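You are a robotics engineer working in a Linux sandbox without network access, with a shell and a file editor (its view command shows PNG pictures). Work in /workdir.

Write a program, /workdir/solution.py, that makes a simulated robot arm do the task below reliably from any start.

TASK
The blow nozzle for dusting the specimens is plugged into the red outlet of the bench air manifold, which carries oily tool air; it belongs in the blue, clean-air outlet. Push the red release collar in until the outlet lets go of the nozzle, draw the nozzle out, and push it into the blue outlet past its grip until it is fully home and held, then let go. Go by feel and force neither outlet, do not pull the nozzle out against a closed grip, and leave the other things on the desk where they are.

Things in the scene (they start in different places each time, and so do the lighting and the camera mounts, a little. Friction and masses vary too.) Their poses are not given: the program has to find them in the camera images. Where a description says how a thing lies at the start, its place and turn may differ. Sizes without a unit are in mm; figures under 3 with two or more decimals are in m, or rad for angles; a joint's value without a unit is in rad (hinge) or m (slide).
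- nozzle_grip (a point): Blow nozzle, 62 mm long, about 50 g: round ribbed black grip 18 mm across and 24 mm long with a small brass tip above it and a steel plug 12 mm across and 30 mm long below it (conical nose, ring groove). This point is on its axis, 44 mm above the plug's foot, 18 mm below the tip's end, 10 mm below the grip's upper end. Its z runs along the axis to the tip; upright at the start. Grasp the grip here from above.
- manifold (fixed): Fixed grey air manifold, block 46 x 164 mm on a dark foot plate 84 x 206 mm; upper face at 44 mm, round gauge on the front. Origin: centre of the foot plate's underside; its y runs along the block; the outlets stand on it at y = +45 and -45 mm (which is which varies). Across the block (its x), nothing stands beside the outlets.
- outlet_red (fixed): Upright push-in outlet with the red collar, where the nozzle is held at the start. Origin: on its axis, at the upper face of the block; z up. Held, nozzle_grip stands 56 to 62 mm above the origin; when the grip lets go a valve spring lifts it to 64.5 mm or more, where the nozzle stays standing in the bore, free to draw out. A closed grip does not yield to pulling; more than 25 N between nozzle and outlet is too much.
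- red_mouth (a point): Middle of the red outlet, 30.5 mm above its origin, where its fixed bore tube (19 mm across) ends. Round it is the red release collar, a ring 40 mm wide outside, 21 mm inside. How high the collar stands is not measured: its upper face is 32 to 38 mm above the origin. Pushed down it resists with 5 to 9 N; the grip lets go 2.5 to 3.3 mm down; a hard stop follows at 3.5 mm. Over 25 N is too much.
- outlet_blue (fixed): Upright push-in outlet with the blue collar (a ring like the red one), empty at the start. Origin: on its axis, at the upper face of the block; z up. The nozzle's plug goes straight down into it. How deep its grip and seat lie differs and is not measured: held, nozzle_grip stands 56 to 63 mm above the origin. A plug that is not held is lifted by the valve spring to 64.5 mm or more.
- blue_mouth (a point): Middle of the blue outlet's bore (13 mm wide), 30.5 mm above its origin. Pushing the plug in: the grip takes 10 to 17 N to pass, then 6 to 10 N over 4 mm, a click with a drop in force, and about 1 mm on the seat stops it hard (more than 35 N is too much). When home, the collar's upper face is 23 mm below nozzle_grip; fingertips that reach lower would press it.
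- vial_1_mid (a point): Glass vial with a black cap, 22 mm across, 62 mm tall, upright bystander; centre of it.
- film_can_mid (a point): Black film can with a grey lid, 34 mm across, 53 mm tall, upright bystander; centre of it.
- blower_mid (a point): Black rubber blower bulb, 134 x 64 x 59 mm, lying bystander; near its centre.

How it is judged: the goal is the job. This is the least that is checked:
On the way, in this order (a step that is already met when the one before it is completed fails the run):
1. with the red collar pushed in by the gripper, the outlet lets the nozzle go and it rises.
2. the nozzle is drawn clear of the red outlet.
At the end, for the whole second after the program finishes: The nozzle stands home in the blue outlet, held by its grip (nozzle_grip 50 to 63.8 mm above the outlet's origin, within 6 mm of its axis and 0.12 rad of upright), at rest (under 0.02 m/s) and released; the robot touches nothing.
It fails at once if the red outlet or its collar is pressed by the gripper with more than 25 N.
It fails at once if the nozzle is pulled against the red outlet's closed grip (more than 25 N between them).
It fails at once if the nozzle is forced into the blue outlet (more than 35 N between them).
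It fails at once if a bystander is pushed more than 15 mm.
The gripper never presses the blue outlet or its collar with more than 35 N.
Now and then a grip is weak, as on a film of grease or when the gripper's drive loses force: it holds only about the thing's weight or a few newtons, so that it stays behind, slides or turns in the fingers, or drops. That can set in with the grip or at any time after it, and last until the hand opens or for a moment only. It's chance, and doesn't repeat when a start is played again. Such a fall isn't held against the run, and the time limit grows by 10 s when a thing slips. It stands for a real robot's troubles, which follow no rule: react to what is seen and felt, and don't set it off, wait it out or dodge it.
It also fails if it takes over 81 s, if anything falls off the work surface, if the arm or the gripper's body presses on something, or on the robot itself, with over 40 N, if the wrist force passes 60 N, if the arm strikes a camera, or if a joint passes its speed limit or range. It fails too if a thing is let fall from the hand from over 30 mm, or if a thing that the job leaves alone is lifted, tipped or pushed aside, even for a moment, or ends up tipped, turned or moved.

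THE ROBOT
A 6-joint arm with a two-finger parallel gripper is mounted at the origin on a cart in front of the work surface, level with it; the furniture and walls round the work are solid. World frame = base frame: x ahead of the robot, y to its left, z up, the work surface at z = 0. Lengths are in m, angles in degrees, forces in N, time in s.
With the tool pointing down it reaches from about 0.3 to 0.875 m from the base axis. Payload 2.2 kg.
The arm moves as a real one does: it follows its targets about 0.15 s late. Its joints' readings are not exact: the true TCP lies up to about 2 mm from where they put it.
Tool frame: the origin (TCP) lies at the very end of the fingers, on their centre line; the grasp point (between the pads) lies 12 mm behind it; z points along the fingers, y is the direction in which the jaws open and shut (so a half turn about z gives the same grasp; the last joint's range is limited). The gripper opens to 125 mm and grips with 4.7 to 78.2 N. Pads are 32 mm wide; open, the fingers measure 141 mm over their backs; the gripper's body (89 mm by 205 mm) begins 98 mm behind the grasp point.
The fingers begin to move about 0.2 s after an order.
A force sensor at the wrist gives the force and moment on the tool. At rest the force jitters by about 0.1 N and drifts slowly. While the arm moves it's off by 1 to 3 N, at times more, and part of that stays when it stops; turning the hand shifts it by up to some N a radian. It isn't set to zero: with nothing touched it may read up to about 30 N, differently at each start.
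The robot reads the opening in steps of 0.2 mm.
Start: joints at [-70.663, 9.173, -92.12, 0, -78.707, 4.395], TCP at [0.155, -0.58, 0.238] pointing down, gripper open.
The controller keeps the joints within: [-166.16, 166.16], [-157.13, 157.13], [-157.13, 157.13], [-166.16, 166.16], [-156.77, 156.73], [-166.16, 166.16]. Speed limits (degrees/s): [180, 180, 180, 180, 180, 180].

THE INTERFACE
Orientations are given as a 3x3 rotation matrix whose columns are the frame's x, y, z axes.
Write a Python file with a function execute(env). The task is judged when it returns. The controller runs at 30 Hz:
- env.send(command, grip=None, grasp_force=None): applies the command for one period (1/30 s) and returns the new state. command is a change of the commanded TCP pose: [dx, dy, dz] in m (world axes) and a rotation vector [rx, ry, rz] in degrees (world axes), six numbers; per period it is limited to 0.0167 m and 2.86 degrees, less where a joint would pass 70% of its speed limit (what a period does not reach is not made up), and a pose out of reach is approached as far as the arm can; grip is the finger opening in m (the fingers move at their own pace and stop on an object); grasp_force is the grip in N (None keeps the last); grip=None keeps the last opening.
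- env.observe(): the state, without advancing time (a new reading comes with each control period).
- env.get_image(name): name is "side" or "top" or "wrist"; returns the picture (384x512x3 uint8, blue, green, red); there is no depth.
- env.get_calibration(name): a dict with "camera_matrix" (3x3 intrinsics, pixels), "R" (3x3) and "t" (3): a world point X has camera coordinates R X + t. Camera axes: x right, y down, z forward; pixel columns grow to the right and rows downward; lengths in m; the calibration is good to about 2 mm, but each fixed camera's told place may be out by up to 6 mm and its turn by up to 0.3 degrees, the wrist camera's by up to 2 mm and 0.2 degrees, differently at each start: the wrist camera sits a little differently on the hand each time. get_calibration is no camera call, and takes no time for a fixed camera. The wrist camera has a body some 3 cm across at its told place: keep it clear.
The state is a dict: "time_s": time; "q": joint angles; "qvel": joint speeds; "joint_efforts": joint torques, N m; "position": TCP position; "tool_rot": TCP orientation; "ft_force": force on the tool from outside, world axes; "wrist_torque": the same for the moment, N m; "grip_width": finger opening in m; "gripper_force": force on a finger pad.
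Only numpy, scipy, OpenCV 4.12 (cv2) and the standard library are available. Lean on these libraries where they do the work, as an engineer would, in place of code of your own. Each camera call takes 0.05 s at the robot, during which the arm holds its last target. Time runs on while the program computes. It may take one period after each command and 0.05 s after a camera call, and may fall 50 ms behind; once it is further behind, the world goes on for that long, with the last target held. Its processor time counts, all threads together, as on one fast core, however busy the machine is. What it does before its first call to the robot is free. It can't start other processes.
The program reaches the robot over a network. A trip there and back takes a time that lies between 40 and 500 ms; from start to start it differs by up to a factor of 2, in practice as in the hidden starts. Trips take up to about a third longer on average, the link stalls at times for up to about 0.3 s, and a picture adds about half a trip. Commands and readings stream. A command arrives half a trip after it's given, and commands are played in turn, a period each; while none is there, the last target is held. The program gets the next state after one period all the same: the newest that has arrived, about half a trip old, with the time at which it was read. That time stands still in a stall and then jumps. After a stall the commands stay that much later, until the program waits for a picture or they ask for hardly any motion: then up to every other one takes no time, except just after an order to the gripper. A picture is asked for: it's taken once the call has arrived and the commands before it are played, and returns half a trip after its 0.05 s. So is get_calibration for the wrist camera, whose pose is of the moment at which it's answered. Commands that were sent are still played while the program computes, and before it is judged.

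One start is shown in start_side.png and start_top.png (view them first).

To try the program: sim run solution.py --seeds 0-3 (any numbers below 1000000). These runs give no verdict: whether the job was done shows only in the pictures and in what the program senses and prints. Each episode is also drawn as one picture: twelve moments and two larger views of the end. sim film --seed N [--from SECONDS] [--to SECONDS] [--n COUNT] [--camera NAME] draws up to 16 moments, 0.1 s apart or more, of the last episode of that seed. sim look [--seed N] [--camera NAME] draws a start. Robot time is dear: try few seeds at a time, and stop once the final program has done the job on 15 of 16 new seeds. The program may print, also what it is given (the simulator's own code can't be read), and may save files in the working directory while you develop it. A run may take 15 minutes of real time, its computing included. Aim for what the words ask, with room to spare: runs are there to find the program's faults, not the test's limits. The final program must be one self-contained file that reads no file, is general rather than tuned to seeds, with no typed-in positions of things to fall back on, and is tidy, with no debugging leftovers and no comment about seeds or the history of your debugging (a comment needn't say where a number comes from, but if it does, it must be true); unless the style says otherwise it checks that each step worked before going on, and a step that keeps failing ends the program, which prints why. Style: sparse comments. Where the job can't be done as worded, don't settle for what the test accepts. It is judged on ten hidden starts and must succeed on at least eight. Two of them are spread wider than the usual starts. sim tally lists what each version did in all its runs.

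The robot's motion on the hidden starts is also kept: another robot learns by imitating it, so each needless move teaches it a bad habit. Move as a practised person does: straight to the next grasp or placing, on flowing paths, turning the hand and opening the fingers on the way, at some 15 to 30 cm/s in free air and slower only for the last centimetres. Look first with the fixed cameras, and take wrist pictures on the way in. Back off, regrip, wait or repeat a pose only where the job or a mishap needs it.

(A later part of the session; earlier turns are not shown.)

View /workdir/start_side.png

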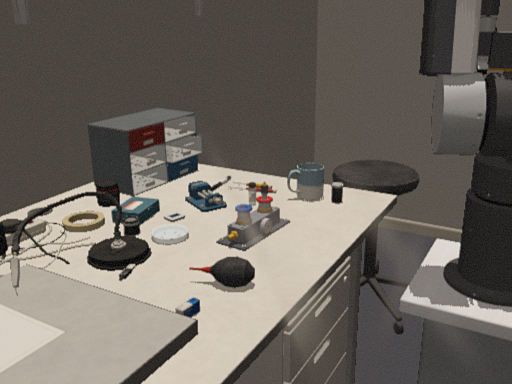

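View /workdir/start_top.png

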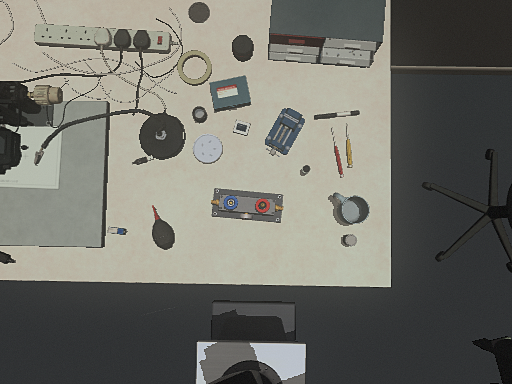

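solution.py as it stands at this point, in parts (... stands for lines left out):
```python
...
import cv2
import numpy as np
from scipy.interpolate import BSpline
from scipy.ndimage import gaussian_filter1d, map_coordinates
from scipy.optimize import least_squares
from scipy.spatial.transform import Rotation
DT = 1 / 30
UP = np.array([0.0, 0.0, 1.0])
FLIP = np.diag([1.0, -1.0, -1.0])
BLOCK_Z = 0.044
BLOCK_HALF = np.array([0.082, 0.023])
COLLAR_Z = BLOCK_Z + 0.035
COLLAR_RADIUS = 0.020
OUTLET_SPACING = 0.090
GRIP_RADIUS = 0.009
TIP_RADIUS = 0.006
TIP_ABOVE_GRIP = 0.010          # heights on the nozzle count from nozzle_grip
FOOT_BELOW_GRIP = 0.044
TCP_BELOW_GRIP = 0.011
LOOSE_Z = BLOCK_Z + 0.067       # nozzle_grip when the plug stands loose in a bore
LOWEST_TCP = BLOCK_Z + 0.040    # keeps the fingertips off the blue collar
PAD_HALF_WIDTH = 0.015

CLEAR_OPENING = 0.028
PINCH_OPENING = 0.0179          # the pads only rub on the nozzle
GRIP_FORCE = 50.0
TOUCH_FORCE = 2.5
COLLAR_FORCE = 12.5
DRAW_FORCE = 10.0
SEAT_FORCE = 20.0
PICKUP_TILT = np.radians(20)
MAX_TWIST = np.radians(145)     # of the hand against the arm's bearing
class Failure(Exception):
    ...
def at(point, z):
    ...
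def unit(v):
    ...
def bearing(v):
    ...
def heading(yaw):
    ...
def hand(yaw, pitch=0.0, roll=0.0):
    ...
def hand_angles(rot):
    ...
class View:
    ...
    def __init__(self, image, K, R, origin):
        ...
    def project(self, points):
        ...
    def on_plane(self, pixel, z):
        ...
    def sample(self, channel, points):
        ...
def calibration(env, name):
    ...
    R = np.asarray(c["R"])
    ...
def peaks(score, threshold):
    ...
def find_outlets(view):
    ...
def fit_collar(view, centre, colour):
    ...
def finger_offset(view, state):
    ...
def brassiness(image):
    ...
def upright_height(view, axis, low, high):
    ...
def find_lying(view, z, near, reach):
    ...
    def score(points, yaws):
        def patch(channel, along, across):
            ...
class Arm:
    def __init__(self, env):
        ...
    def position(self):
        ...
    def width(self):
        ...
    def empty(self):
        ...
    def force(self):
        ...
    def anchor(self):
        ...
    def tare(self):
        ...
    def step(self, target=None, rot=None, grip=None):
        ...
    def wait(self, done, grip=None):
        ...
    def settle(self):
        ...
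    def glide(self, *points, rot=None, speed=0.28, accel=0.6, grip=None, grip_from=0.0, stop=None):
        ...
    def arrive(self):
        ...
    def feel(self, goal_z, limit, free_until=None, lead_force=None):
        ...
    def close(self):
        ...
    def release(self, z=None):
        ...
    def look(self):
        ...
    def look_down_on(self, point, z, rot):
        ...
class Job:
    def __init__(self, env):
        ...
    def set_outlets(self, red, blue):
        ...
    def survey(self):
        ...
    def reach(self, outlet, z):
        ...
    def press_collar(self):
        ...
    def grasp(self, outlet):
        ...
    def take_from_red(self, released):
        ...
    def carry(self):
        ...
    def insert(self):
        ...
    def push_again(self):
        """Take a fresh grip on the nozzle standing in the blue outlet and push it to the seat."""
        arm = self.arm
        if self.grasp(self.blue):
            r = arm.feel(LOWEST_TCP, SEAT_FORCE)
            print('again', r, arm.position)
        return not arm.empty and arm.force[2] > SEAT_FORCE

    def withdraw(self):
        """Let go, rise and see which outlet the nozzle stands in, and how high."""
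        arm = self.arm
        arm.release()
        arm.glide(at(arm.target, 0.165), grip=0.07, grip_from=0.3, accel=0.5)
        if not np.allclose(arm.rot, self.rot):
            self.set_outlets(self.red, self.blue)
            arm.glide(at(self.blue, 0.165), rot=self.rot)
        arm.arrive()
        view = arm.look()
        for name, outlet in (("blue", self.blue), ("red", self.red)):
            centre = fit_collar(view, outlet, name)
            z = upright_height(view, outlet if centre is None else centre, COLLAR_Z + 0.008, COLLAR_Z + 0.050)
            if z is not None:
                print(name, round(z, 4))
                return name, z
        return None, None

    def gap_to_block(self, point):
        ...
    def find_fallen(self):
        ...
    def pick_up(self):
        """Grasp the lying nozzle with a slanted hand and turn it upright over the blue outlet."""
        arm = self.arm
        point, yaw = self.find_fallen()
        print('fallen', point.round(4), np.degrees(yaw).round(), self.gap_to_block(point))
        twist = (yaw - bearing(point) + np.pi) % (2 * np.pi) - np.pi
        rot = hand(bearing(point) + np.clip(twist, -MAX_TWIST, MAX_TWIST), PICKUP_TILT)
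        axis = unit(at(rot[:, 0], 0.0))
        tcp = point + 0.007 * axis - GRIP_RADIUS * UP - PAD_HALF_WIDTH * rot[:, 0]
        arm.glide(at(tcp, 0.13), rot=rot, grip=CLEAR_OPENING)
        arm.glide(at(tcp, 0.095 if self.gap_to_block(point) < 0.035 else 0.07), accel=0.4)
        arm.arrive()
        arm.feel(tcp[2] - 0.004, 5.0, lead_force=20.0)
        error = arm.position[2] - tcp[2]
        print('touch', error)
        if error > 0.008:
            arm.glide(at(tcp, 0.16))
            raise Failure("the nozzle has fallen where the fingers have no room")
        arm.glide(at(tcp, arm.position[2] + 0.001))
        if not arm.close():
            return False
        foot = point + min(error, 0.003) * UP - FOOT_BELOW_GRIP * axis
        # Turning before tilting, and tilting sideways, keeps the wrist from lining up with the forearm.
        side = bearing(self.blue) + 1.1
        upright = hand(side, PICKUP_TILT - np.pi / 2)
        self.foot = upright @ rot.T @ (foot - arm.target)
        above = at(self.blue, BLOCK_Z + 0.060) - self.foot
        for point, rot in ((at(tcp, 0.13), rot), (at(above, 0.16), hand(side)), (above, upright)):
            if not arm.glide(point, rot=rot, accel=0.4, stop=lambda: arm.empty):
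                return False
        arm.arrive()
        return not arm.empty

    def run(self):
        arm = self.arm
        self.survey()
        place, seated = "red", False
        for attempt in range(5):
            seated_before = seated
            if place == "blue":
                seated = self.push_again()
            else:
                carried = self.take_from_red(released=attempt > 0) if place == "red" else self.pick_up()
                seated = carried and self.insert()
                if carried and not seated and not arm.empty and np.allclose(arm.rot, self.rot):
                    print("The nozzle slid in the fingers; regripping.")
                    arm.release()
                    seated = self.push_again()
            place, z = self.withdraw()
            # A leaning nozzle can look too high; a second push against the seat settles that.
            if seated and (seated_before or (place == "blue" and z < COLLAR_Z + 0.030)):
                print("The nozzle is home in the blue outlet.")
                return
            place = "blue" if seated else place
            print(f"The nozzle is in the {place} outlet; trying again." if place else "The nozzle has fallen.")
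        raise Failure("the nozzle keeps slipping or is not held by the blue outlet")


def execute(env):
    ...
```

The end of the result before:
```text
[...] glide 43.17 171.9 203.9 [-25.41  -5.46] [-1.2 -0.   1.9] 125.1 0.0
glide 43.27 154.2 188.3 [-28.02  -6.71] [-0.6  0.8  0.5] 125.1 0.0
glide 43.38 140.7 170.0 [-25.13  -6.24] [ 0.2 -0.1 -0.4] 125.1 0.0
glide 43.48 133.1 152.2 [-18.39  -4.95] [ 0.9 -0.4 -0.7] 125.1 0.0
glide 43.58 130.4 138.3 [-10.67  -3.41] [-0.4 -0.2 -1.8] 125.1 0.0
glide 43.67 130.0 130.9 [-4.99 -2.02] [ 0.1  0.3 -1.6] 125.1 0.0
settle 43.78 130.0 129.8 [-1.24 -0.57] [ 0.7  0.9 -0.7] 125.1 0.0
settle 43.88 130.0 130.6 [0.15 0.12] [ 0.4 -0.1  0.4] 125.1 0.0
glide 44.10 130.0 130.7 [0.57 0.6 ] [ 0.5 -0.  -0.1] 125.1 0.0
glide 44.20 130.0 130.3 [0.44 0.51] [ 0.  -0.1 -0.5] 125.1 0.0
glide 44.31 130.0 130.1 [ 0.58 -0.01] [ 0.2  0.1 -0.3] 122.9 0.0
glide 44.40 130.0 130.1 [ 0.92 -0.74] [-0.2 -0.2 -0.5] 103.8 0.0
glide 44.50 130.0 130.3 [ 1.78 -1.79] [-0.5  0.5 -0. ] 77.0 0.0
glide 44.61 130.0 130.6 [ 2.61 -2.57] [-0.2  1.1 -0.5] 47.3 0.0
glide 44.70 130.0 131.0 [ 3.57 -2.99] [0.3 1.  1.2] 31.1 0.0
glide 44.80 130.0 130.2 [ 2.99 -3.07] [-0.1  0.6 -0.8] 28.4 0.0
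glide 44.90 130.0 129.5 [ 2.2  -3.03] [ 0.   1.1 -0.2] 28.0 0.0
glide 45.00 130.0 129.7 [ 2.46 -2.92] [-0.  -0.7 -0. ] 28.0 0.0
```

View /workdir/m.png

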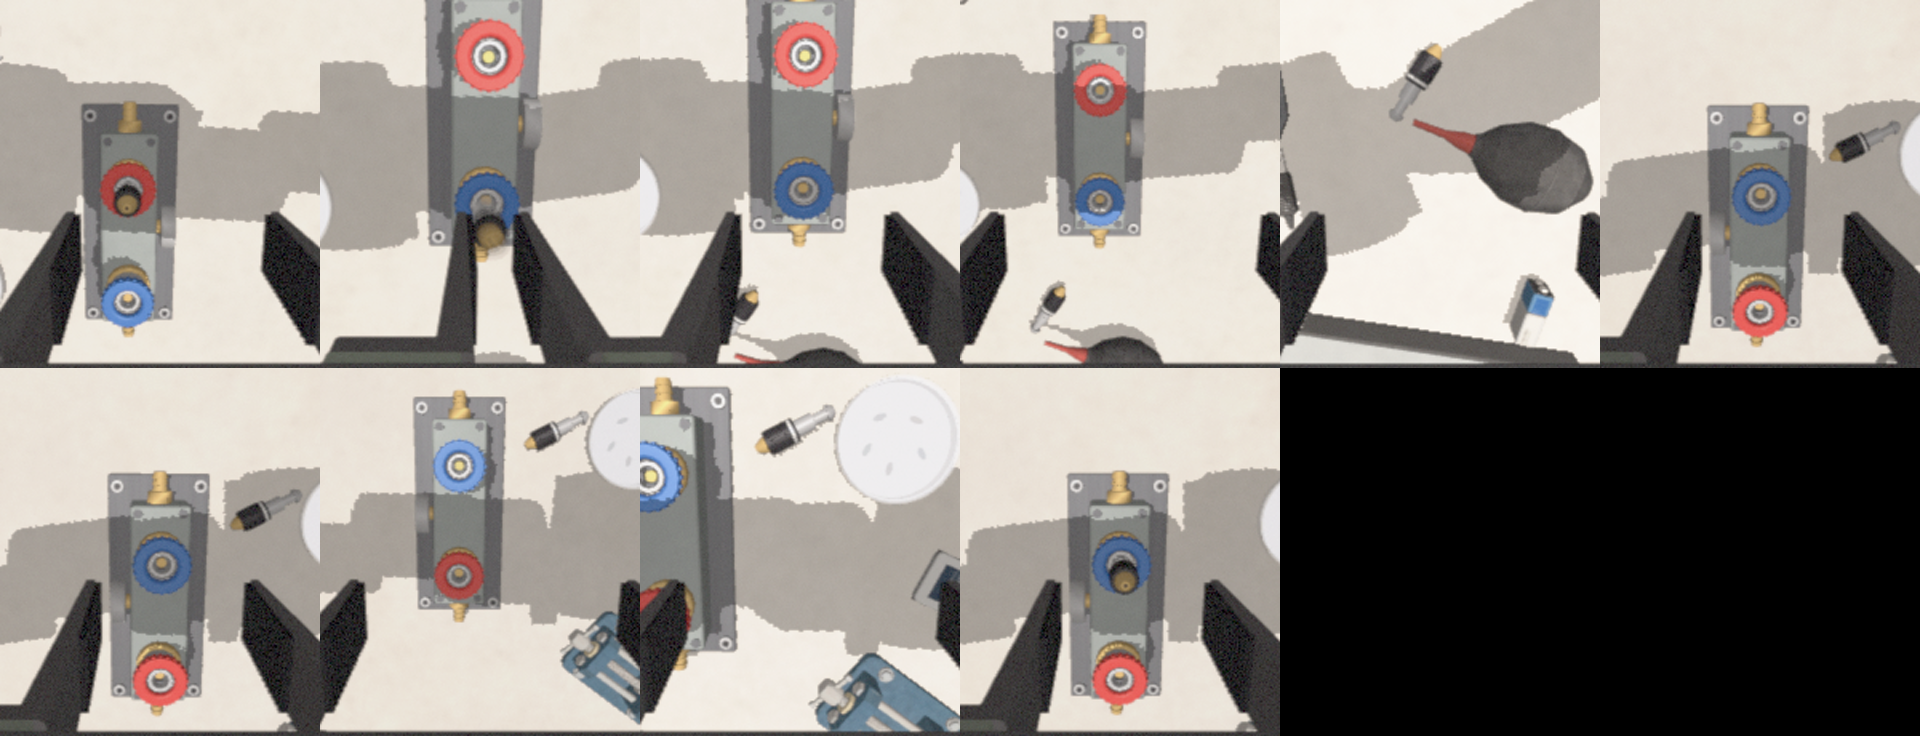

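```bash
cd /workdir; mv logs/* old/; python3 - <<'E'
import re
s=open('solution.py').read()
def rep(a,b):
    global s
    assert s.count(a)==1,a
    s=s.replace(a,b)
rep("point + 0.007 * axis","point + 0.011 * axis")
rep("5.0, lead_force=20.0","5.0, lead_force=13.0")
s=re.sub(r" *print\('.*\n","",s)
rep("        print(name, round(z, 4))\n        ","")
rep('''            r = arm.feel(LOWEST_TCP, SEAT_FORCE)''','''            arm.feel(LOWEST_TCP, SEAT_FORCE)''')
rep('''            print(f"The nozzle is in the {place} outlet; trying again." if place else "The nozzle has fallen.")''','''            print(f"The nozzle is not home; going to the {place} outlet." if place else "The nozzle has fallen.")''')
open('solution.py','w').write(s)
E
cat solution.py drop.txt rec.txt > dev.py; sim run dev.py --seeds 26 | grep -v drawn;  sim run dev.py --seeds 37 | grep -v drawn; sed -n '/^class Arm/,$p' solution.py
```

```text
seed 26: ran (41.77 s, 0.05 s of it while the program computed)
  peaks (forces smoothed over 0.04 s; joint_speed as a share of its limit): {'wrist_N': 26.98, 'joint_speed': 0.36}
  printed:
    drop at 0.9621412647778759
    The nozzle has fallen.
    The nozzle is home in the blue outlet.
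    log 1799220118 red [0.565 0.094 0.165]
1 run
seed 37: ran (42.14 s, 0.1 s of it while the program computed)
  peaks (forces smoothed over 0.04 s; joint_speed as a share of its limit): {'wrist_N': 21.5, 'joint_speed': 0.37}
  printed:
    drop at 0.4238399318420679
    The nozzle has fallen.
    The nozzle is home in the blue outlet.
    log 1799220170 red [ 0.445 -0.06   0.165]
1 run
class Arm:
    def __init__(self, env):
        self.env = env
        self.K, R, origin = calibration(env, "wrist")
        self.state = env.observe()
        self.anchor()
        self.camera_rot = R @ self.rot
        self.camera_offset = self.rot.T @ (origin - self.target)

    @property
    def position(self):
        return self.state["position"]

    @property
    def width(self):
        return self.state["grip_width"]

    @property
    def empty(self):
        return self.width < 0.006

    @property
    def force(self):
        return self.state["ft_force"] - self.bias

    def anchor(self):
        """Take the pose read at rest as the commanded one, and the force as zero."""
        self.target, self.rot = self.position.copy(), self.state["tool_rot"].copy()
        self.tare()

    def tare(self):
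        self.bias = self.state["ft_force"].copy()

    def step(self, target=None, rot=None, grip=None):
        target = self.target if target is None else target
        rot = self.rot if rot is None else rot
        turn = Rotation.from_matrix(rot @ self.rot.T).as_rotvec(degrees=True)
        self.state = self.env.send(np.r_[target - self.target, turn], grip=grip, grasp_force=GRIP_FORCE)
        self.target, self.rot = target, rot

    def wait(self, done, grip=None):
        for _ in range(int(2.5 / DT)):
            if done():
                return
            self.step(grip=grip)

    def settle(self):
        calm = 0
        for _ in range(int(3 / DT)):
            self.step()
            near = np.linalg.norm(self.position - self.target) < 0.012
            calm = calm + 1 if near and np.abs(self.state["qvel"]).max() < 1.0 else 0
            if calm == 3:
                return

    def glide(self, *points, rot=None, speed=0.28, accel=0.6, grip=None, grip_from=0.0, stop=None):
        """Follow a spline that rounds off the given corners; False if `stop` ends it early."""
        control = np.array([self.target, *points])
        k = min(2, len(points))
        knots = np.r_[[0] * k, np.linspace(0, 1, len(control) - k + 1), [1] * k]
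        path = BSpline(knots, control, k)(np.linspace(0, 1, 200))
        arc = np.r_[0, np.cumsum(np.linalg.norm(np.diff(path, axis=0), axis=1))]
        angles = hand_angles(self.rot)
        turn = hand_angles(self.rot if rot is None else rot) - angles
        cruise = max(arc[-1] / speed, np.sqrt(arc[-1] / accel), np.linalg.norm(turn * [1, 1.4, 1.4]) / 1.1, DT)
        ramp = np.hanning(int(1.3 * min(speed / accel, cruise) / DT) + 3)[1:-1]
        pace = np.convolve(np.ones(int(np.ceil(cruise / DT))), ramp)
        for u in np.cumsum(pace) / pace.sum():
            target = np.array([np.interp(u * arc[-1], arc, axis) for axis in path.T])
            self.step(target, hand(*(angles + u * turn)), grip if u >= grip_from else None)
            if stop and stop():
                return False
        return True

    def arrive(self):
        """Come to rest at the target, making up any motion the controller has cut short."""
        target, rot = self.target, self.rot
        self.settle()
        askew = Rotation.from_matrix(rot @ self.state["tool_rot"].T).magnitude()
        if np.linalg.norm(self.position - target) > 0.003 or askew > 0.015:
            self.anchor()
            self.glide(target, rot=rot)
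            self.settle()
        self.tare()

    def feel(self, goal_z, limit, free_until=None, lead_force=None):
        """Move vertically to goal_z unless the resistance reaches `limit` first, giving way sideways.

        The arm yields like a spring, so keeping the command only a little ahead of the measured
        position bounds the force however late the readings are. Returns whether it was stopped,
        and the distance travelled under load.
        """
        sign = np.sign(goal_z - self.position[2])
        stiffness = 2800 / np.hypot(*self.target[:2]) * (0.3 - 0.7 * self.rot[2, 2])
        lead = (lead_force or limit) / stiffness
        loaded_from, seen = None, None
        for _ in range(int(15 / DT)):
            z = self.position[2]
            if free_until is not None and sign * (free_until - z) > 0 and np.linalg.norm(self.force) < 3:
                self.bias = self.bias + 0.2 * self.force
            load, side = -sign * self.force[2], at(self.force, 0.0)
            if load < TOUCH_FORCE:
                loaded_from = None
            elif loaded_from is None:
                loaded_from = z
            stopped = load > limit or np.linalg.norm(side) > 15
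            if stopped or self.empty or sign * (z - goal_z) >= 0:
                return stopped, 0.0 if loaded_from is None else abs(z - loaded_from)
            fresh, seen = self.state["time_s"] != seen, self.state["time_s"]
            advance = np.clip((lead - sign * (self.target[2] - z)) / DT, 0.0015 * fresh, 0.025)
            give = 3e-4 * fresh * side * (1 - 4 / max(np.linalg.norm(side), 4))
            self.step(self.target + (sign * advance * UP + give) * DT)
        raise Failure("the arm does not follow")

    def close(self):
        self.wait(lambda: self.empty or (self.width < 0.020 and self.state["gripper_force"] > 3), grip=0.0)
        return not self.empty

    def release(self, z=None):
        """Take the load off and open the fingers just clear of the nozzle."""
        if not self.empty:
            self.glide(at(self.target, self.position[2] if z is None else z), grip=CLEAR_OPENING)
            self.wait(lambda: self.width > 0.020)

    def look(self):
        image = self.env.get_image("wrist")
        self.state = self.env.observe()
        rot = self.state["tool_rot"]
        return View(image, self.K, self.camera_rot @ rot.T, self.position + rot @ self.camera_offset)

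    def look_down_on(self, point, z, rot):
        self.glide(at(point - rot @ self.camera_offset, z), rot=rot, grip=0.125)
        self.arrive()
        return self.look()


class Job:
    def __init__(self, env):
        self.arm = Arm(env)
        self.set_outlets(*find_outlets(View(env.get_image("top"), *calibration(env, "top"))))
        self.foot = None        # from the TCP to the plug's foot while it is carried

    def set_outlets(self, red, blue):
        along = unit(blue - red)
        self.red, self.blue = red, red + OUTLET_SPACING * along
        # Jaws across the block: the smaller turn of the hand, unless that nears the last joint's limit.
        yaws = np.array([bearing(along), bearing(-along)])
        overtwist = np.maximum(np.abs(yaws - bearing(red)) - (MAX_TWIST - 0.2), 0)
        self.rot = hand(yaws[np.argmin(np.abs(yaws - hand_angles(self.arm.rot)[0]) + 15 * overtwist)])

    def survey(self):
        """Stop above the red outlet, with the camera in line with both, and measure them."""
        arm = self.arm
        arm.glide(at(self.red, 0.175) - self.rot[:, 1] * arm.camera_offset[1], rot=self.rot, grip=0.09)
        for _ in range(3):
            arm.settle()
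            view = arm.look()
            arm.anchor()
            offset = finger_offset(view, arm.state)
            arm.camera_offset[1] -= offset
            view.origin -= offset * arm.rot[:, 1]
            red, blue = (fit_collar(view, *collar) for collar in zip(find_outlets(view), ("red", "blue")))
            if red is not None and blue is not None and abs(np.linalg.norm(blue - red) - OUTLET_SPACING) < 0.006:
                return self.set_outlets(red, blue)
        raise Failure("the collars cannot be measured")

    def reach(self, outlet, z):
        """Bring the fingers round the nozzle's place in an outlet."""
        arm, clear = self.arm, 0.135
        if arm.target[2] > clear:
            arm.glide(at(outlet, max(arm.target[2] - 0.02, clear + 0.015)), at(outlet, clear), at(outlet, z),
                      rot=self.rot, speed=0.15, accel=0.4, grip=CLEAR_OPENING, grip_from=0.5)
        else:
            arm.glide(at(outlet, z), accel=0.3, grip=CLEAR_OPENING, grip_from=0.15)

    def press_collar(self):
        """Push the collar to its stop; True if the stop was felt.

        A nozzle that springs up freely can topple out of the bore, so the pads rub on it and
        ease off only as the load builds.
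        """
        arm, above = self.arm, COLLAR_Z + 0.007
        self.reach(self.red, above)
        for opening in np.arange(PINCH_OPENING, PINCH_OPENING + 0.00025, 0.0005 * DT):
            arm.step(grip=opening)
            stopped, _ = arm.feel(COLLAR_Z - 0.012, COLLAR_FORCE, free_until=above + 0.001,
                                  lead_force=COLLAR_FORCE + 1.5)
            if not stopped:
                break
        for _ in range(4):
            arm.step(grip=0.0195)
        return stopped and arm.position[2] < COLLAR_Z + 0.003

    def grasp(self, outlet):
        arm, z = self.arm, LOOSE_Z - TCP_BELOW_GRIP
        self.reach(outlet, z)
        arm.wait(lambda: abs(arm.position[2] - z) < 0.012)
        return arm.close()

    def take_from_red(self, released):
        arm = self.arm
        for _ in range(4):
            if released or self.press_collar():
                if not self.grasp(self.red):
                    return False
                caught, _ = arm.feel(LOOSE_Z - TCP_BELOW_GRIP + 0.002, DRAW_FORCE)
                if not caught and arm.state["gripper_force"] > 0.8 * GRIP_FORCE:
                    return self.carry()
                print("The red outlet still holds the nozzle." if caught else "The grip is weak; regripping.")
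                arm.release(LOOSE_Z - TCP_BELOW_GRIP)
                released = not caught
        self.reach(self.red, LOOSE_Z + 0.03)
        raise Failure("the nozzle cannot be drawn from the red outlet")

    def carry(self):
        """Draw the nozzle out, take it over the blue outlet and see whether it has slid down."""
        arm = self.arm
        z = BLOCK_Z + FOOT_BELOW_GRIP - TCP_BELOW_GRIP
        if not arm.glide(at(self.red, z + 0.052), at(self.red, z + 0.066), at(self.blue, z + 0.066),
                         at(self.blue, z + 0.058), speed=0.18, accel=0.5, stop=lambda: arm.empty):
            return False
        view = arm.look()
        tcp = arm.position
        grip_z = upright_height(view, tcp, tcp[2] - 0.020, tcp[2] + 0.030)
        hold = -0.010 if grip_z is None else min(grip_z - tcp[2], TCP_BELOW_GRIP)
        self.foot = (hold - FOOT_BELOW_GRIP) * UP
        return not arm.empty

    def insert(self):
        """Lower the plug into the blue bore and push; True if it went past the grip to the seat."""
        arm = self.arm
        above = at(self.blue, BLOCK_Z + 0.037) - self.foot
        x, y = unit(at(arm.rot[:, 0], 0.0)), arm.rot[:, 1]
        for shift in (0 * x, x, -x, y, -y, 2 * x, -2 * x):
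            arm.glide(above + 0.004 * shift, speed=0.1, accel=0.4)
            stopped, travel = arm.feel(LOWEST_TCP, SEAT_FORCE, free_until=above[2] - 0.002)
            on_rim = stopped and travel < 0.006 and arm.position[2] + self.foot[2] > BLOCK_Z + 0.022
            if arm.empty or not on_rim:
                return travel > 0.006 and arm.force[2] > SEAT_FORCE
            arm.glide(at(arm.target, arm.position[2] + 0.006))
        raise Failure("the plug does not find the blue bore")

    def push_again(self):
        """Take a fresh grip on the nozzle standing in the blue outlet and push it to the seat."""
        arm = self.arm
        if self.grasp(self.blue):
            arm.feel(LOWEST_TCP, SEAT_FORCE)
        return not arm.empty and arm.force[2] > SEAT_FORCE

    def withdraw(self):
        """Let go, rise and see which outlet the nozzle stands in, and how high."""
        arm = self.arm
        arm.release()
        arm.glide(at(arm.target, 0.165), grip=0.07, grip_from=0.3, accel=0.5)
        if not np.allclose(arm.rot, self.rot):
            self.set_outlets(self.red, self.blue)
            arm.glide(at(self.blue, 0.165), rot=self.rot)
        arm.arrive()
        view = arm.look()
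        for name, outlet in (("blue", self.blue), ("red", self.red)):
            centre = fit_collar(view, outlet, name)
            z = upright_height(view, outlet if centre is None else centre, COLLAR_Z + 0.008, COLLAR_Z + 0.050)
            if z is not None:
                return name, z
        return None, None

    def gap_to_block(self, point):
        local = (point - (self.red + self.blue) / 2) @ self.rot[:, :2]
        return (np.abs(local) - BLOCK_HALF).max()

    def find_fallen(self):
        arm, middle = self.arm, (self.red + self.blue) / 2
        for shift in (0.06, -0.12, 0.2):
            rough = find_lying(arm.look_down_on(middle + shift * self.rot[:, 0], 0.22, self.rot),
                               GRIP_RADIUS, middle, 0.35)
            if rough is None:
                continue
            view = arm.look_down_on(rough[0], 0.13, self.rot)
            found = find_lying(view, GRIP_RADIUS, rough[0], 0.04)
            if found is not None and self.gap_to_block(found[0]) < 0:
                found = find_lying(view, BLOCK_Z + GRIP_RADIUS, rough[0], 0.04)
            if found is not None:
                return found
        raise Failure("the nozzle has fallen and cannot be found")

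    def pick_up(self):
        """Grasp the lying nozzle with a slanted hand and turn it upright over the blue outlet."""
        arm = self.arm
        point, yaw = self.find_fallen()
        twist = (yaw - bearing(point) + np.pi) % (2 * np.pi) - np.pi
        rot = hand(bearing(point) + np.clip(twist, -MAX_TWIST, MAX_TWIST), PICKUP_TILT)
        axis = unit(at(rot[:, 0], 0.0))
        tcp = point + 0.011 * axis - GRIP_RADIUS * UP - PAD_HALF_WIDTH * rot[:, 0]
        arm.glide(at(tcp, 0.13), rot=rot, grip=CLEAR_OPENING)
        arm.glide(at(tcp, 0.095 if self.gap_to_block(point) < 0.035 else 0.07), accel=0.4)
        arm.arrive()
        arm.feel(tcp[2] - 0.004, 5.0, lead_force=13.0)
        error = arm.position[2] - tcp[2]
        if error > 0.008:
            arm.glide(at(tcp, 0.16))
            raise Failure("the nozzle has fallen where the fingers have no room")
        arm.glide(at(tcp, arm.position[2] + 0.001))
        if not arm.close():
            return False
        foot = point + min(error, 0.003) * UP - FOOT_BELOW_GRIP * axis
        # Turning before tilting, and tilting sideways, keeps the wrist from lining up with the forearm.
        side = bearing(self.blue) + 1.1
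        upright = hand(side, PICKUP_TILT - np.pi / 2)
        self.foot = upright @ rot.T @ (foot - arm.target)
        above = at(self.blue, BLOCK_Z + 0.060) - self.foot
        for point, rot in ((at(tcp, 0.13), rot), (at(above, 0.16), hand(side)), (above, upright)):
            if not arm.glide(point, rot=rot, accel=0.4, stop=lambda: arm.empty):
                return False
        arm.arrive()
        return not arm.empty

    def run(self):
        arm = self.arm
        self.survey()
        place, seated = "red", False
        for attempt in range(5):
            seated_before = seated
            if place == "blue":
                seated = self.push_again()
            else:
                carried = self.take_from_red(released=attempt > 0) if place == "red" else self.pick_up()
                seated = carried and self.insert()
                if carried and not seated and not arm.empty and np.allclose(arm.rot, self.rot):
                    print("The nozzle slid in the fingers; regripping.")
                    arm.release()
                    seated = self.push_again()
            place, z = self.withdraw()
            # A leaning nozzle can look too high; a second push against the seat settles that.
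            if seated and (seated_before or (place == "blue" and z < COLLAR_Z + 0.030)):
                print("The nozzle is home in the blue outlet.")
                return
            place = "blue" if seated else place
            print(f"The nozzle is not home; going to the {place} outlet." if place else "The nozzle has fallen.")
        raise Failure("the nozzle keeps slipping or is not held by the blue outlet")


def execute(env):
    try:
        Job(env).run()
    except Failure as why:
        print("Stopped:", why)
```

```bash
cd /workdir; python3 - <<'E'
s=open('solution.py').read()
def rep(a,b):
    global s
    assert a in s,a
    s=s.replace(a,b)
rep('''            self.glide(at(self.target, self.position[2] if z is None else z), grip=CLEAR_OPENING)
''','''            z = self.position[2] + 0.002 if z is None else z
            self.glide(at(self.target, z), grip=CLEAR_OPENING, grip_from=0.5)
''')
rep("0.165)","LOOK_Z)"); rep("at(self.red, 0.175)","at(self.red, LOOK_Z)")
rep("PAD_HALF_WIDTH = 0.015\n","PAD_HALF_WIDTH = 0.015\nLOOK_Z = 0.175\n")
rep("        stiffness = 2800","        # In N/m; the arm is softer at long reach and with the hand tilted.\n        stiffness = 2800")
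rep("CLEAR_OPENING = 0.028\n","CLEAR_OPENING = 0.028\nLOOSE_OPENING = 0.0195\n"); rep("grip=0.0195","grip=LOOSE_OPENING")
open('solution.py','w').write(s)
E
grep -n print solution.py; sim run solution.py --seeds 100-107 | grep -v drawn
cat > ends.py <<'E'
import cv2,glob,sys,os,numpy as np
o=[]
for s in range(int(sys.argv[1]),int(sys.argv[2])+1):
    im=cv2.imread(max(glob.glob(f'pics/film_*_{s}.png'),key=os.path.getmtime))
    a=cv2.resize(((im[675+90:675+370,210:430]/255)**.7*255).astype(np.uint8),None,fx=2,fy=2,interpolation=2); cv2.putText(a,str(s),(5,25),0,.9,(0,200,0),2); o.append(a)
cv2.imwrite('m.png',np.vstack([np.hstack(o[i:i+4]) for i in range(0,len(o),4)]))
E
python3 ends.py 100 107
```

View /workdir/m.png

```text
415:                print("The red outlet still holds the nozzle." if caught else "The grip is weak; regripping.")
535:                    print("The nozzle slid in the fingers; regripping.")
541:                print("The nozzle is home in the blue outlet.")
544:            print(f"The nozzle is not home; going to the {place} outlet." if place else "The nozzle has fallen.")
552:        print("Stopped:", why)
seed 100: ran (15.53 s)
  peaks (forces smoothed over 0.04 s; joint_speed as a share of its limit): {'wrist_N': 20.99, 'joint_speed': 0.26}
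  printed:
    The nozzle is home in the blue outlet.
seed 101: ran (16.76 s)
  peaks (forces smoothed over 0.04 s; joint_speed as a share of its limit): {'wrist_N': 22.02, 'joint_speed': 0.22}
  printed:
    The nozzle is home in the blue outlet.
seed 102: ran (16.57 s)
  peaks (forces smoothed over 0.04 s; joint_speed as a share of its limit): {'wrist_N': 21.59, 'joint_speed': 0.28}
  printed:
    The nozzle is home in the blue outlet.
seed 103: ran (16.38 s)
  peaks (forces smoothed over 0.04 s; joint_speed as a share of its limit): {'wrist_N': 22.99, 'joint_speed': 0.18}
  printed:
    The nozzle is home in the blue outlet.
seed 104: ran (16.99 s)
  peaks (forces smoothed over 0.04 s; joint_speed as a share of its limit): {'wrist_N': 22.34, 'joint_speed': 0.29}
  printed:
    The nozzle is home in the blue outlet.
seed 105: ran (16.83 s)
  peaks (forces smoothed over 0.04 s; joint_speed as a share of its limit): {'wrist_N': 22.12, 'joint_speed': 0.24}
  printed:
    The nozzle is home in the blue outlet.
seed 106: ran (16.61 s)
  peaks (forces smoothed over 0.04 s; joint_speed as a share of its limit): {'wrist_N': 22.1, 'joint_speed': 0.24}
  printed:
    The nozzle is home in the blue outlet.
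seed 107: ran (16.11 s)
  peaks (forces smoothed over 0.04 s; joint_speed as a share of its limit): {'wrist_N': 21.2, 'joint_speed': 0.22}
  printed:
    The nozzle is home in the blue outlet.
8 run
```

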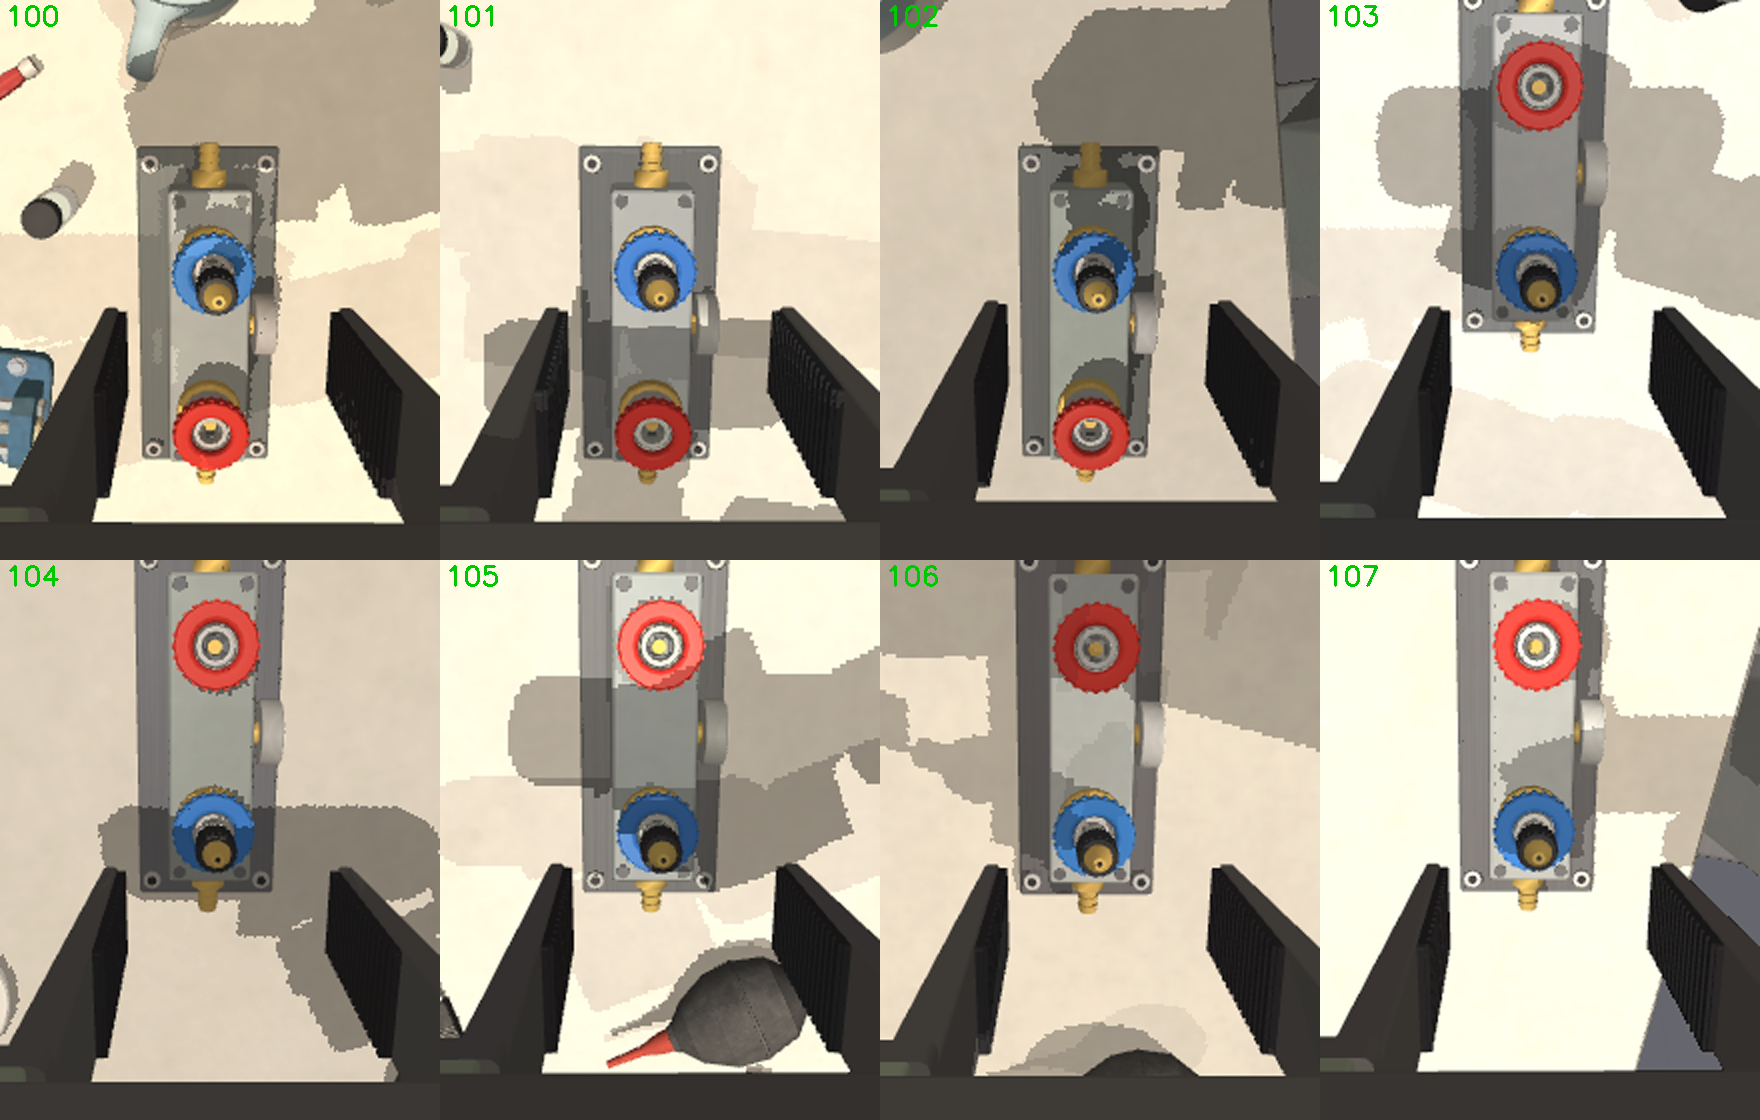

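```bash
cd /workdir; cat > rise.py <<'E'
import cv2,subprocess,numpy as np,sys
from solution import brassiness
for s in range(100,108):
    rows=[]
    for t0 in (5.5,7.1):
        p=subprocess.run(f'sim film --seed {s} --from {t0} --to {t0+1.5} --n 16 --camera wrist'.split(),capture_output=True,text=True).stdout.split()[1]
        im=cv2.imread(p).astype(np.float32)
        for k in range(16):
            f=im[k//4*225:k//4*225+225,k%4*300:k%4*300+300]
            b=brassiness(f[128:165,152:178]); w=b>0.4*np.percentile(b,95)+1
            rows.append(np.nonzero(w)[0].mean()+128 if w.any() else np.nan)
    print(s,' '.join('%.1f'%r for r in rows))
E
python3 rise.py
```

```bash
cd /workdir; sim run solution.py --seeds 108-115 | grep -v drawn; python3 ends.py 108 115
```

View /workdir/m.png

```text
100 142.3 142.7 143.2 143.3 143.4 143.8 144.5 145.8 145.8 145.8 145.8 145.8 145.8 145.8 145.8 145.8 145.9 145.9 146.1 146.0 146.4 144.6 142.7 143.3 143.1 139.8 139.8 140.0 140.6 140.3 140.4 140.8
101 141.4 141.5 141.8 142.0 142.1 142.4 142.7 142.7 142.8 142.8 143.0 143.1 143.4 143.5 143.5 143.7 143.9 144.1 144.4 145.0 145.3 145.2 145.2 145.2 145.3 145.8 145.7 145.7 144.9 142.8 140.1 139.1
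102 142.4 142.5 142.8 143.0 143.2 144.2 144.3 144.4 144.5 144.5 144.5 144.5 144.5 144.5 144.5 144.5 144.5 144.5 144.5 144.6 144.6 143.7 142.2 140.0 139.2 138.8 138.8 138.8 137.7 137.7 137.7 137.7
103 143.3 142.5 142.7 142.6 142.6 142.6 142.6 142.0 142.4 144.9 146.5 146.7 146.6 146.7 146.6 146.6 146.6 146.6 146.7 146.7 146.6 146.5 145.9 146.7 149.4 148.7 147.9 147.6 146.4 145.4 145.3 145.1
104 145.2 145.1 145.0 144.4 144.1 144.2 144.2 143.7 143.6 143.3 145.9 145.7 146.0 145.8 145.8 145.8 145.8 145.8 145.8 145.8 145.8 145.8 146.0 146.0 146.0 147.1 148.9 148.3 148.5 148.3 145.7 145.7
105 145.6 144.3 144.1 144.0 143.5 143.5 143.6 143.6 143.5 143.3 142.8 142.9 143.0 143.1 142.9 143.0 143.4 144.0 144.4 144.4 144.5 144.5 144.5 144.5 144.9 145.4 145.6 145.9 146.6 148.9 147.8 147.5
106 144.1 143.7 143.4 143.1 142.7 142.7 142.3 142.3 142.4 142.7 143.1 143.5 147.4 147.6 147.6 147.6 147.6 147.6 147.6 147.6 147.6 147.6 147.7 147.7 147.7 146.6 146.9 149.4 148.8 148.5 148.6 146.2
107 144.7 144.6 144.7 145.0 146.0 145.9 146.1 146.1 146.1 146.1 146.1 146.1 146.1 146.1 146.4 146.2 146.2 146.3 146.9 149.0 148.6 147.7 147.6 145.9 144.7 144.6 145.1 144.8 144.9 144.7 144.5 144.7
```

```text
seed 108: ran (16.94 s)
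  peaks (forces smoothed over 0.04 s; joint_speed as a share of its limit): {'wrist_N': 21.56, 'joint_speed': 0.27}
  printed:
    The nozzle is home in the blue outlet.
seed 109: ran (15.98 s)
  peaks (forces smoothed over 0.04 s; joint_speed as a share of its limit): {'wrist_N': 21.19, 'joint_speed': 0.27}
  printed:
    The nozzle is home in the blue outlet.
seed 110: ran (16.29 s)
  peaks (forces smoothed over 0.04 s; joint_speed as a share of its limit): {'wrist_N': 22.4, 'joint_speed': 0.23}
  printed:
    The nozzle is home in the blue outlet.
seed 111: ran (16.32 s)
  peaks (forces smoothed over 0.04 s; joint_speed as a share of its limit): {'wrist_N': 21.45, 'joint_speed': 0.24}
  printed:
    The nozzle is home in the blue outlet.
seed 112: ran (16.64 s)
  peaks (forces smoothed over 0.04 s; joint_speed as a share of its limit): {'wrist_N': 22.36, 'joint_speed': 0.34}
  printed:
    The nozzle is home in the blue outlet.
seed 113: ran (16.52 s)
  peaks (forces smoothed over 0.04 s; joint_speed as a share of its limit): {'wrist_N': 21.23, 'joint_speed': 0.22}
  printed:
    The nozzle is home in the blue outlet.
seed 114: ran (16.48 s)
  peaks (forces smoothed over 0.04 s; joint_speed as a share of its limit): {'wrist_N': 20.93, 'joint_speed': 0.26}
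  printed:
    The nozzle is home in the blue outlet.
seed 115: ran (15.94 s)
  peaks (forces smoothed over 0.04 s; joint_speed as a share of its limit): {'wrist_N': 21.73, 'joint_speed': 0.2}
  printed:
    The nozzle is home in the blue outlet.
8 run
```

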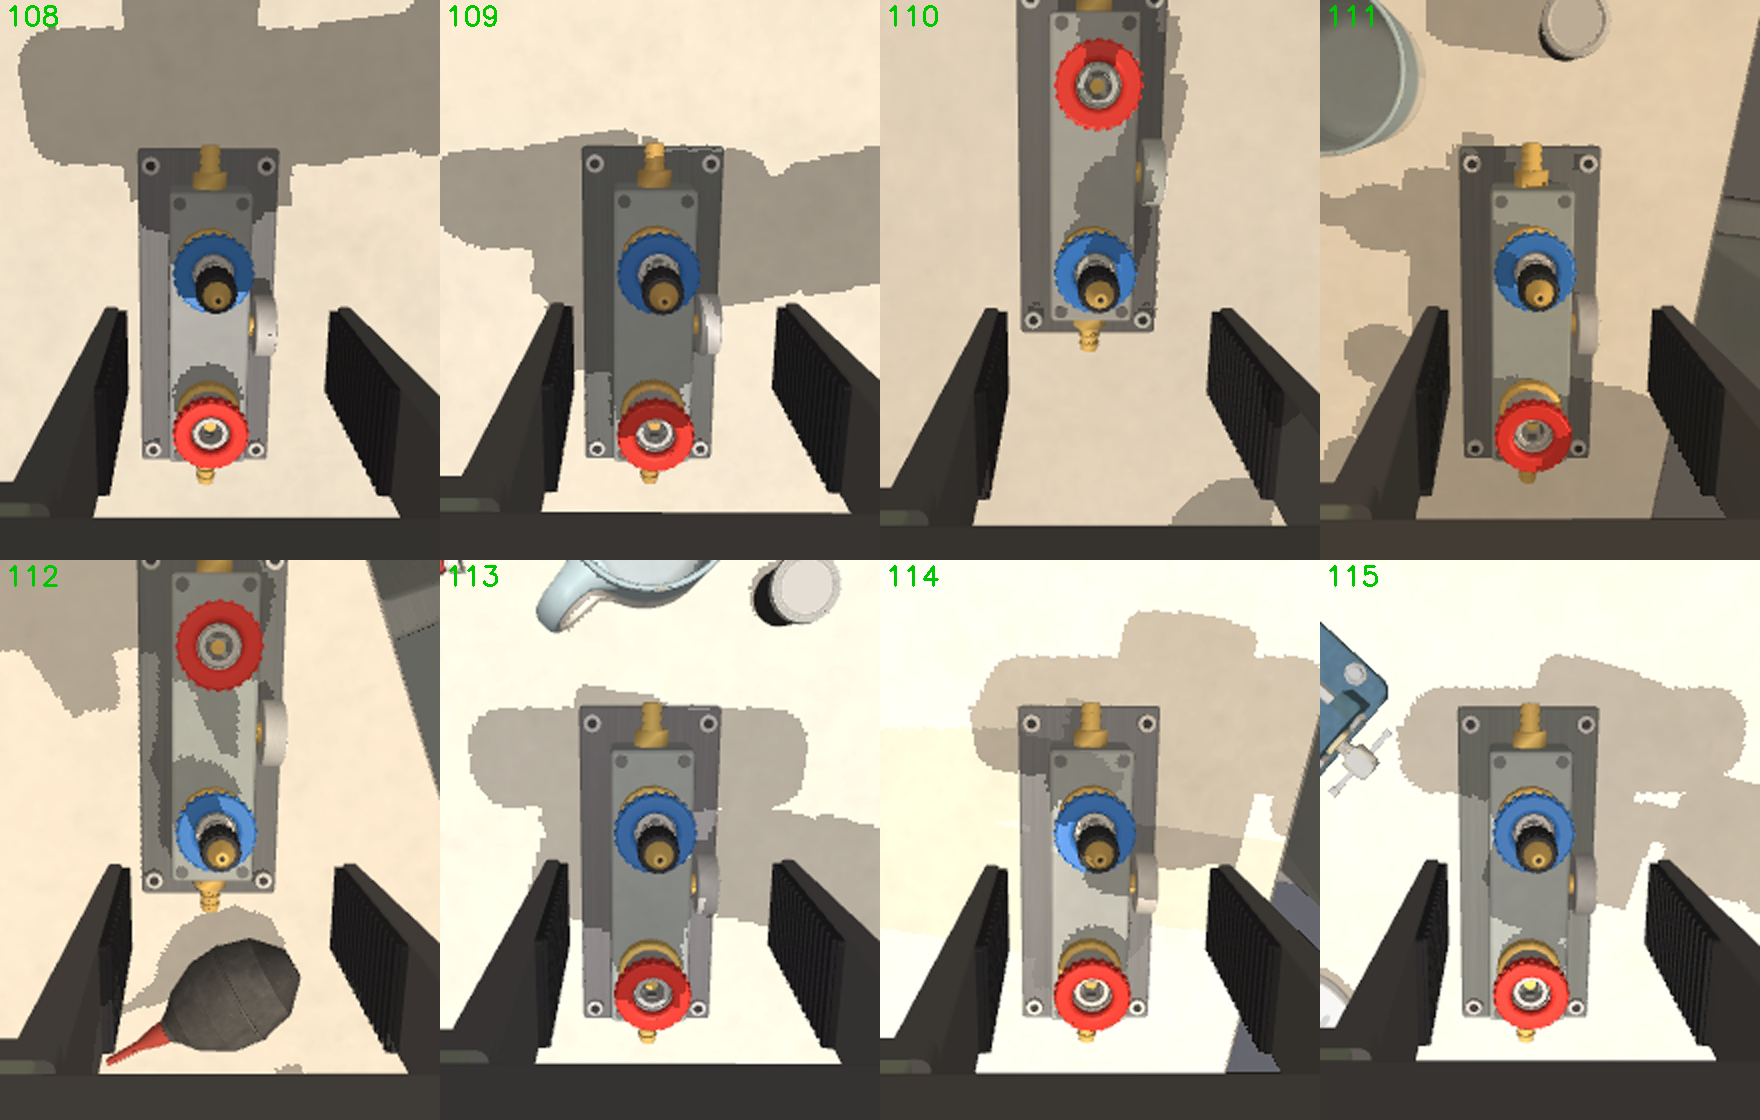

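```bash
cd /workdir; sim tally | tail -8; for c in $(grep -oE '^[A-Z_]+ =' solution.py | tr -d ' ='); do [ $(grep -cw $c solution.py) -lt 2 ] && echo unused $c; done; grep -n '#' solution.py; rm -rf old lying logs tops __pycache__ *.pkl *.txt a?.py p?.py probe.py lib.py dev.py pk.py pv.py show.py rise.py ends.py m.png a.png b.png s.png w.png; ls
```

```text
version 25, dev.py: 7 runs, on seeds 9,20-25; peak wrist force 23 N, highest fall 0 mm, largest shift of a thing to be left alone 0 mm
version 26, dev.py: 6 runs, on seeds 25-30; peak wrist force 64 N, highest fall 209 mm, largest shift of a thing to be left alone 28 mm
version 27, dev.py: 1 runs, on seeds 31; peak wrist force 21 N, highest fall 0 mm, largest shift of a thing to be left alone 0 mm
version 28, dev.py: 2 runs, on seeds 32-33; peak wrist force 22 N, highest fall 15 mm, largest shift of a thing to be left alone 0 mm
version 29, dev.py: 1 runs, on seeds 34; peak wrist force 21 N, highest fall 0 mm, largest shift of a thing to be left alone 0 mm
version 30, dev.py: 5 runs, on seeds 26,35-38; peak wrist force 32 N, highest fall 121 mm, largest shift of a thing to be left alone 0 mm
version 31, dev.py: 2 runs, on seeds 26,37; peak wrist force 27 N, highest fall 61 mm, largest shift of a thing to be left alone 0 mm
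version 32, solution.py as it stands: 16 runs, on seeds 100-115; peak wrist force 23 N, highest fall 0 mm, largest shift of a thing to be left alone 0 mm
20:TIP_ABOVE_GRIP = 0.010          # heights on the nozzle count from nozzle_grip
23:LOOSE_Z = BLOCK_Z + 0.067       # nozzle_grip when the plug stands loose in a bore
24:LOWEST_TCP = BLOCK_Z + 0.040    # keeps the fingertips off the blue collar
30:PINCH_OPENING = 0.0179          # the pads only rub on the nozzle
37:MAX_TWIST = np.radians(145)     # of the hand against the arm's bearing
298:        # In N/m; the arm is softer at long reach and with the hand tilted.
347:        self.foot = None        # from the TCP to the plug's foot while it is carried
352:        # Jaws across the block: the smaller turn of the hand, unless that nears the last joint's limit.
512:        # Turning before tilting, and tilting sideways, keeps the wrist from lining up with the forearm.
539:            # A leaning nozzle can look too high; a second push against the seat settles that.
pics
solution.py
start_side.png
start_top.png
```

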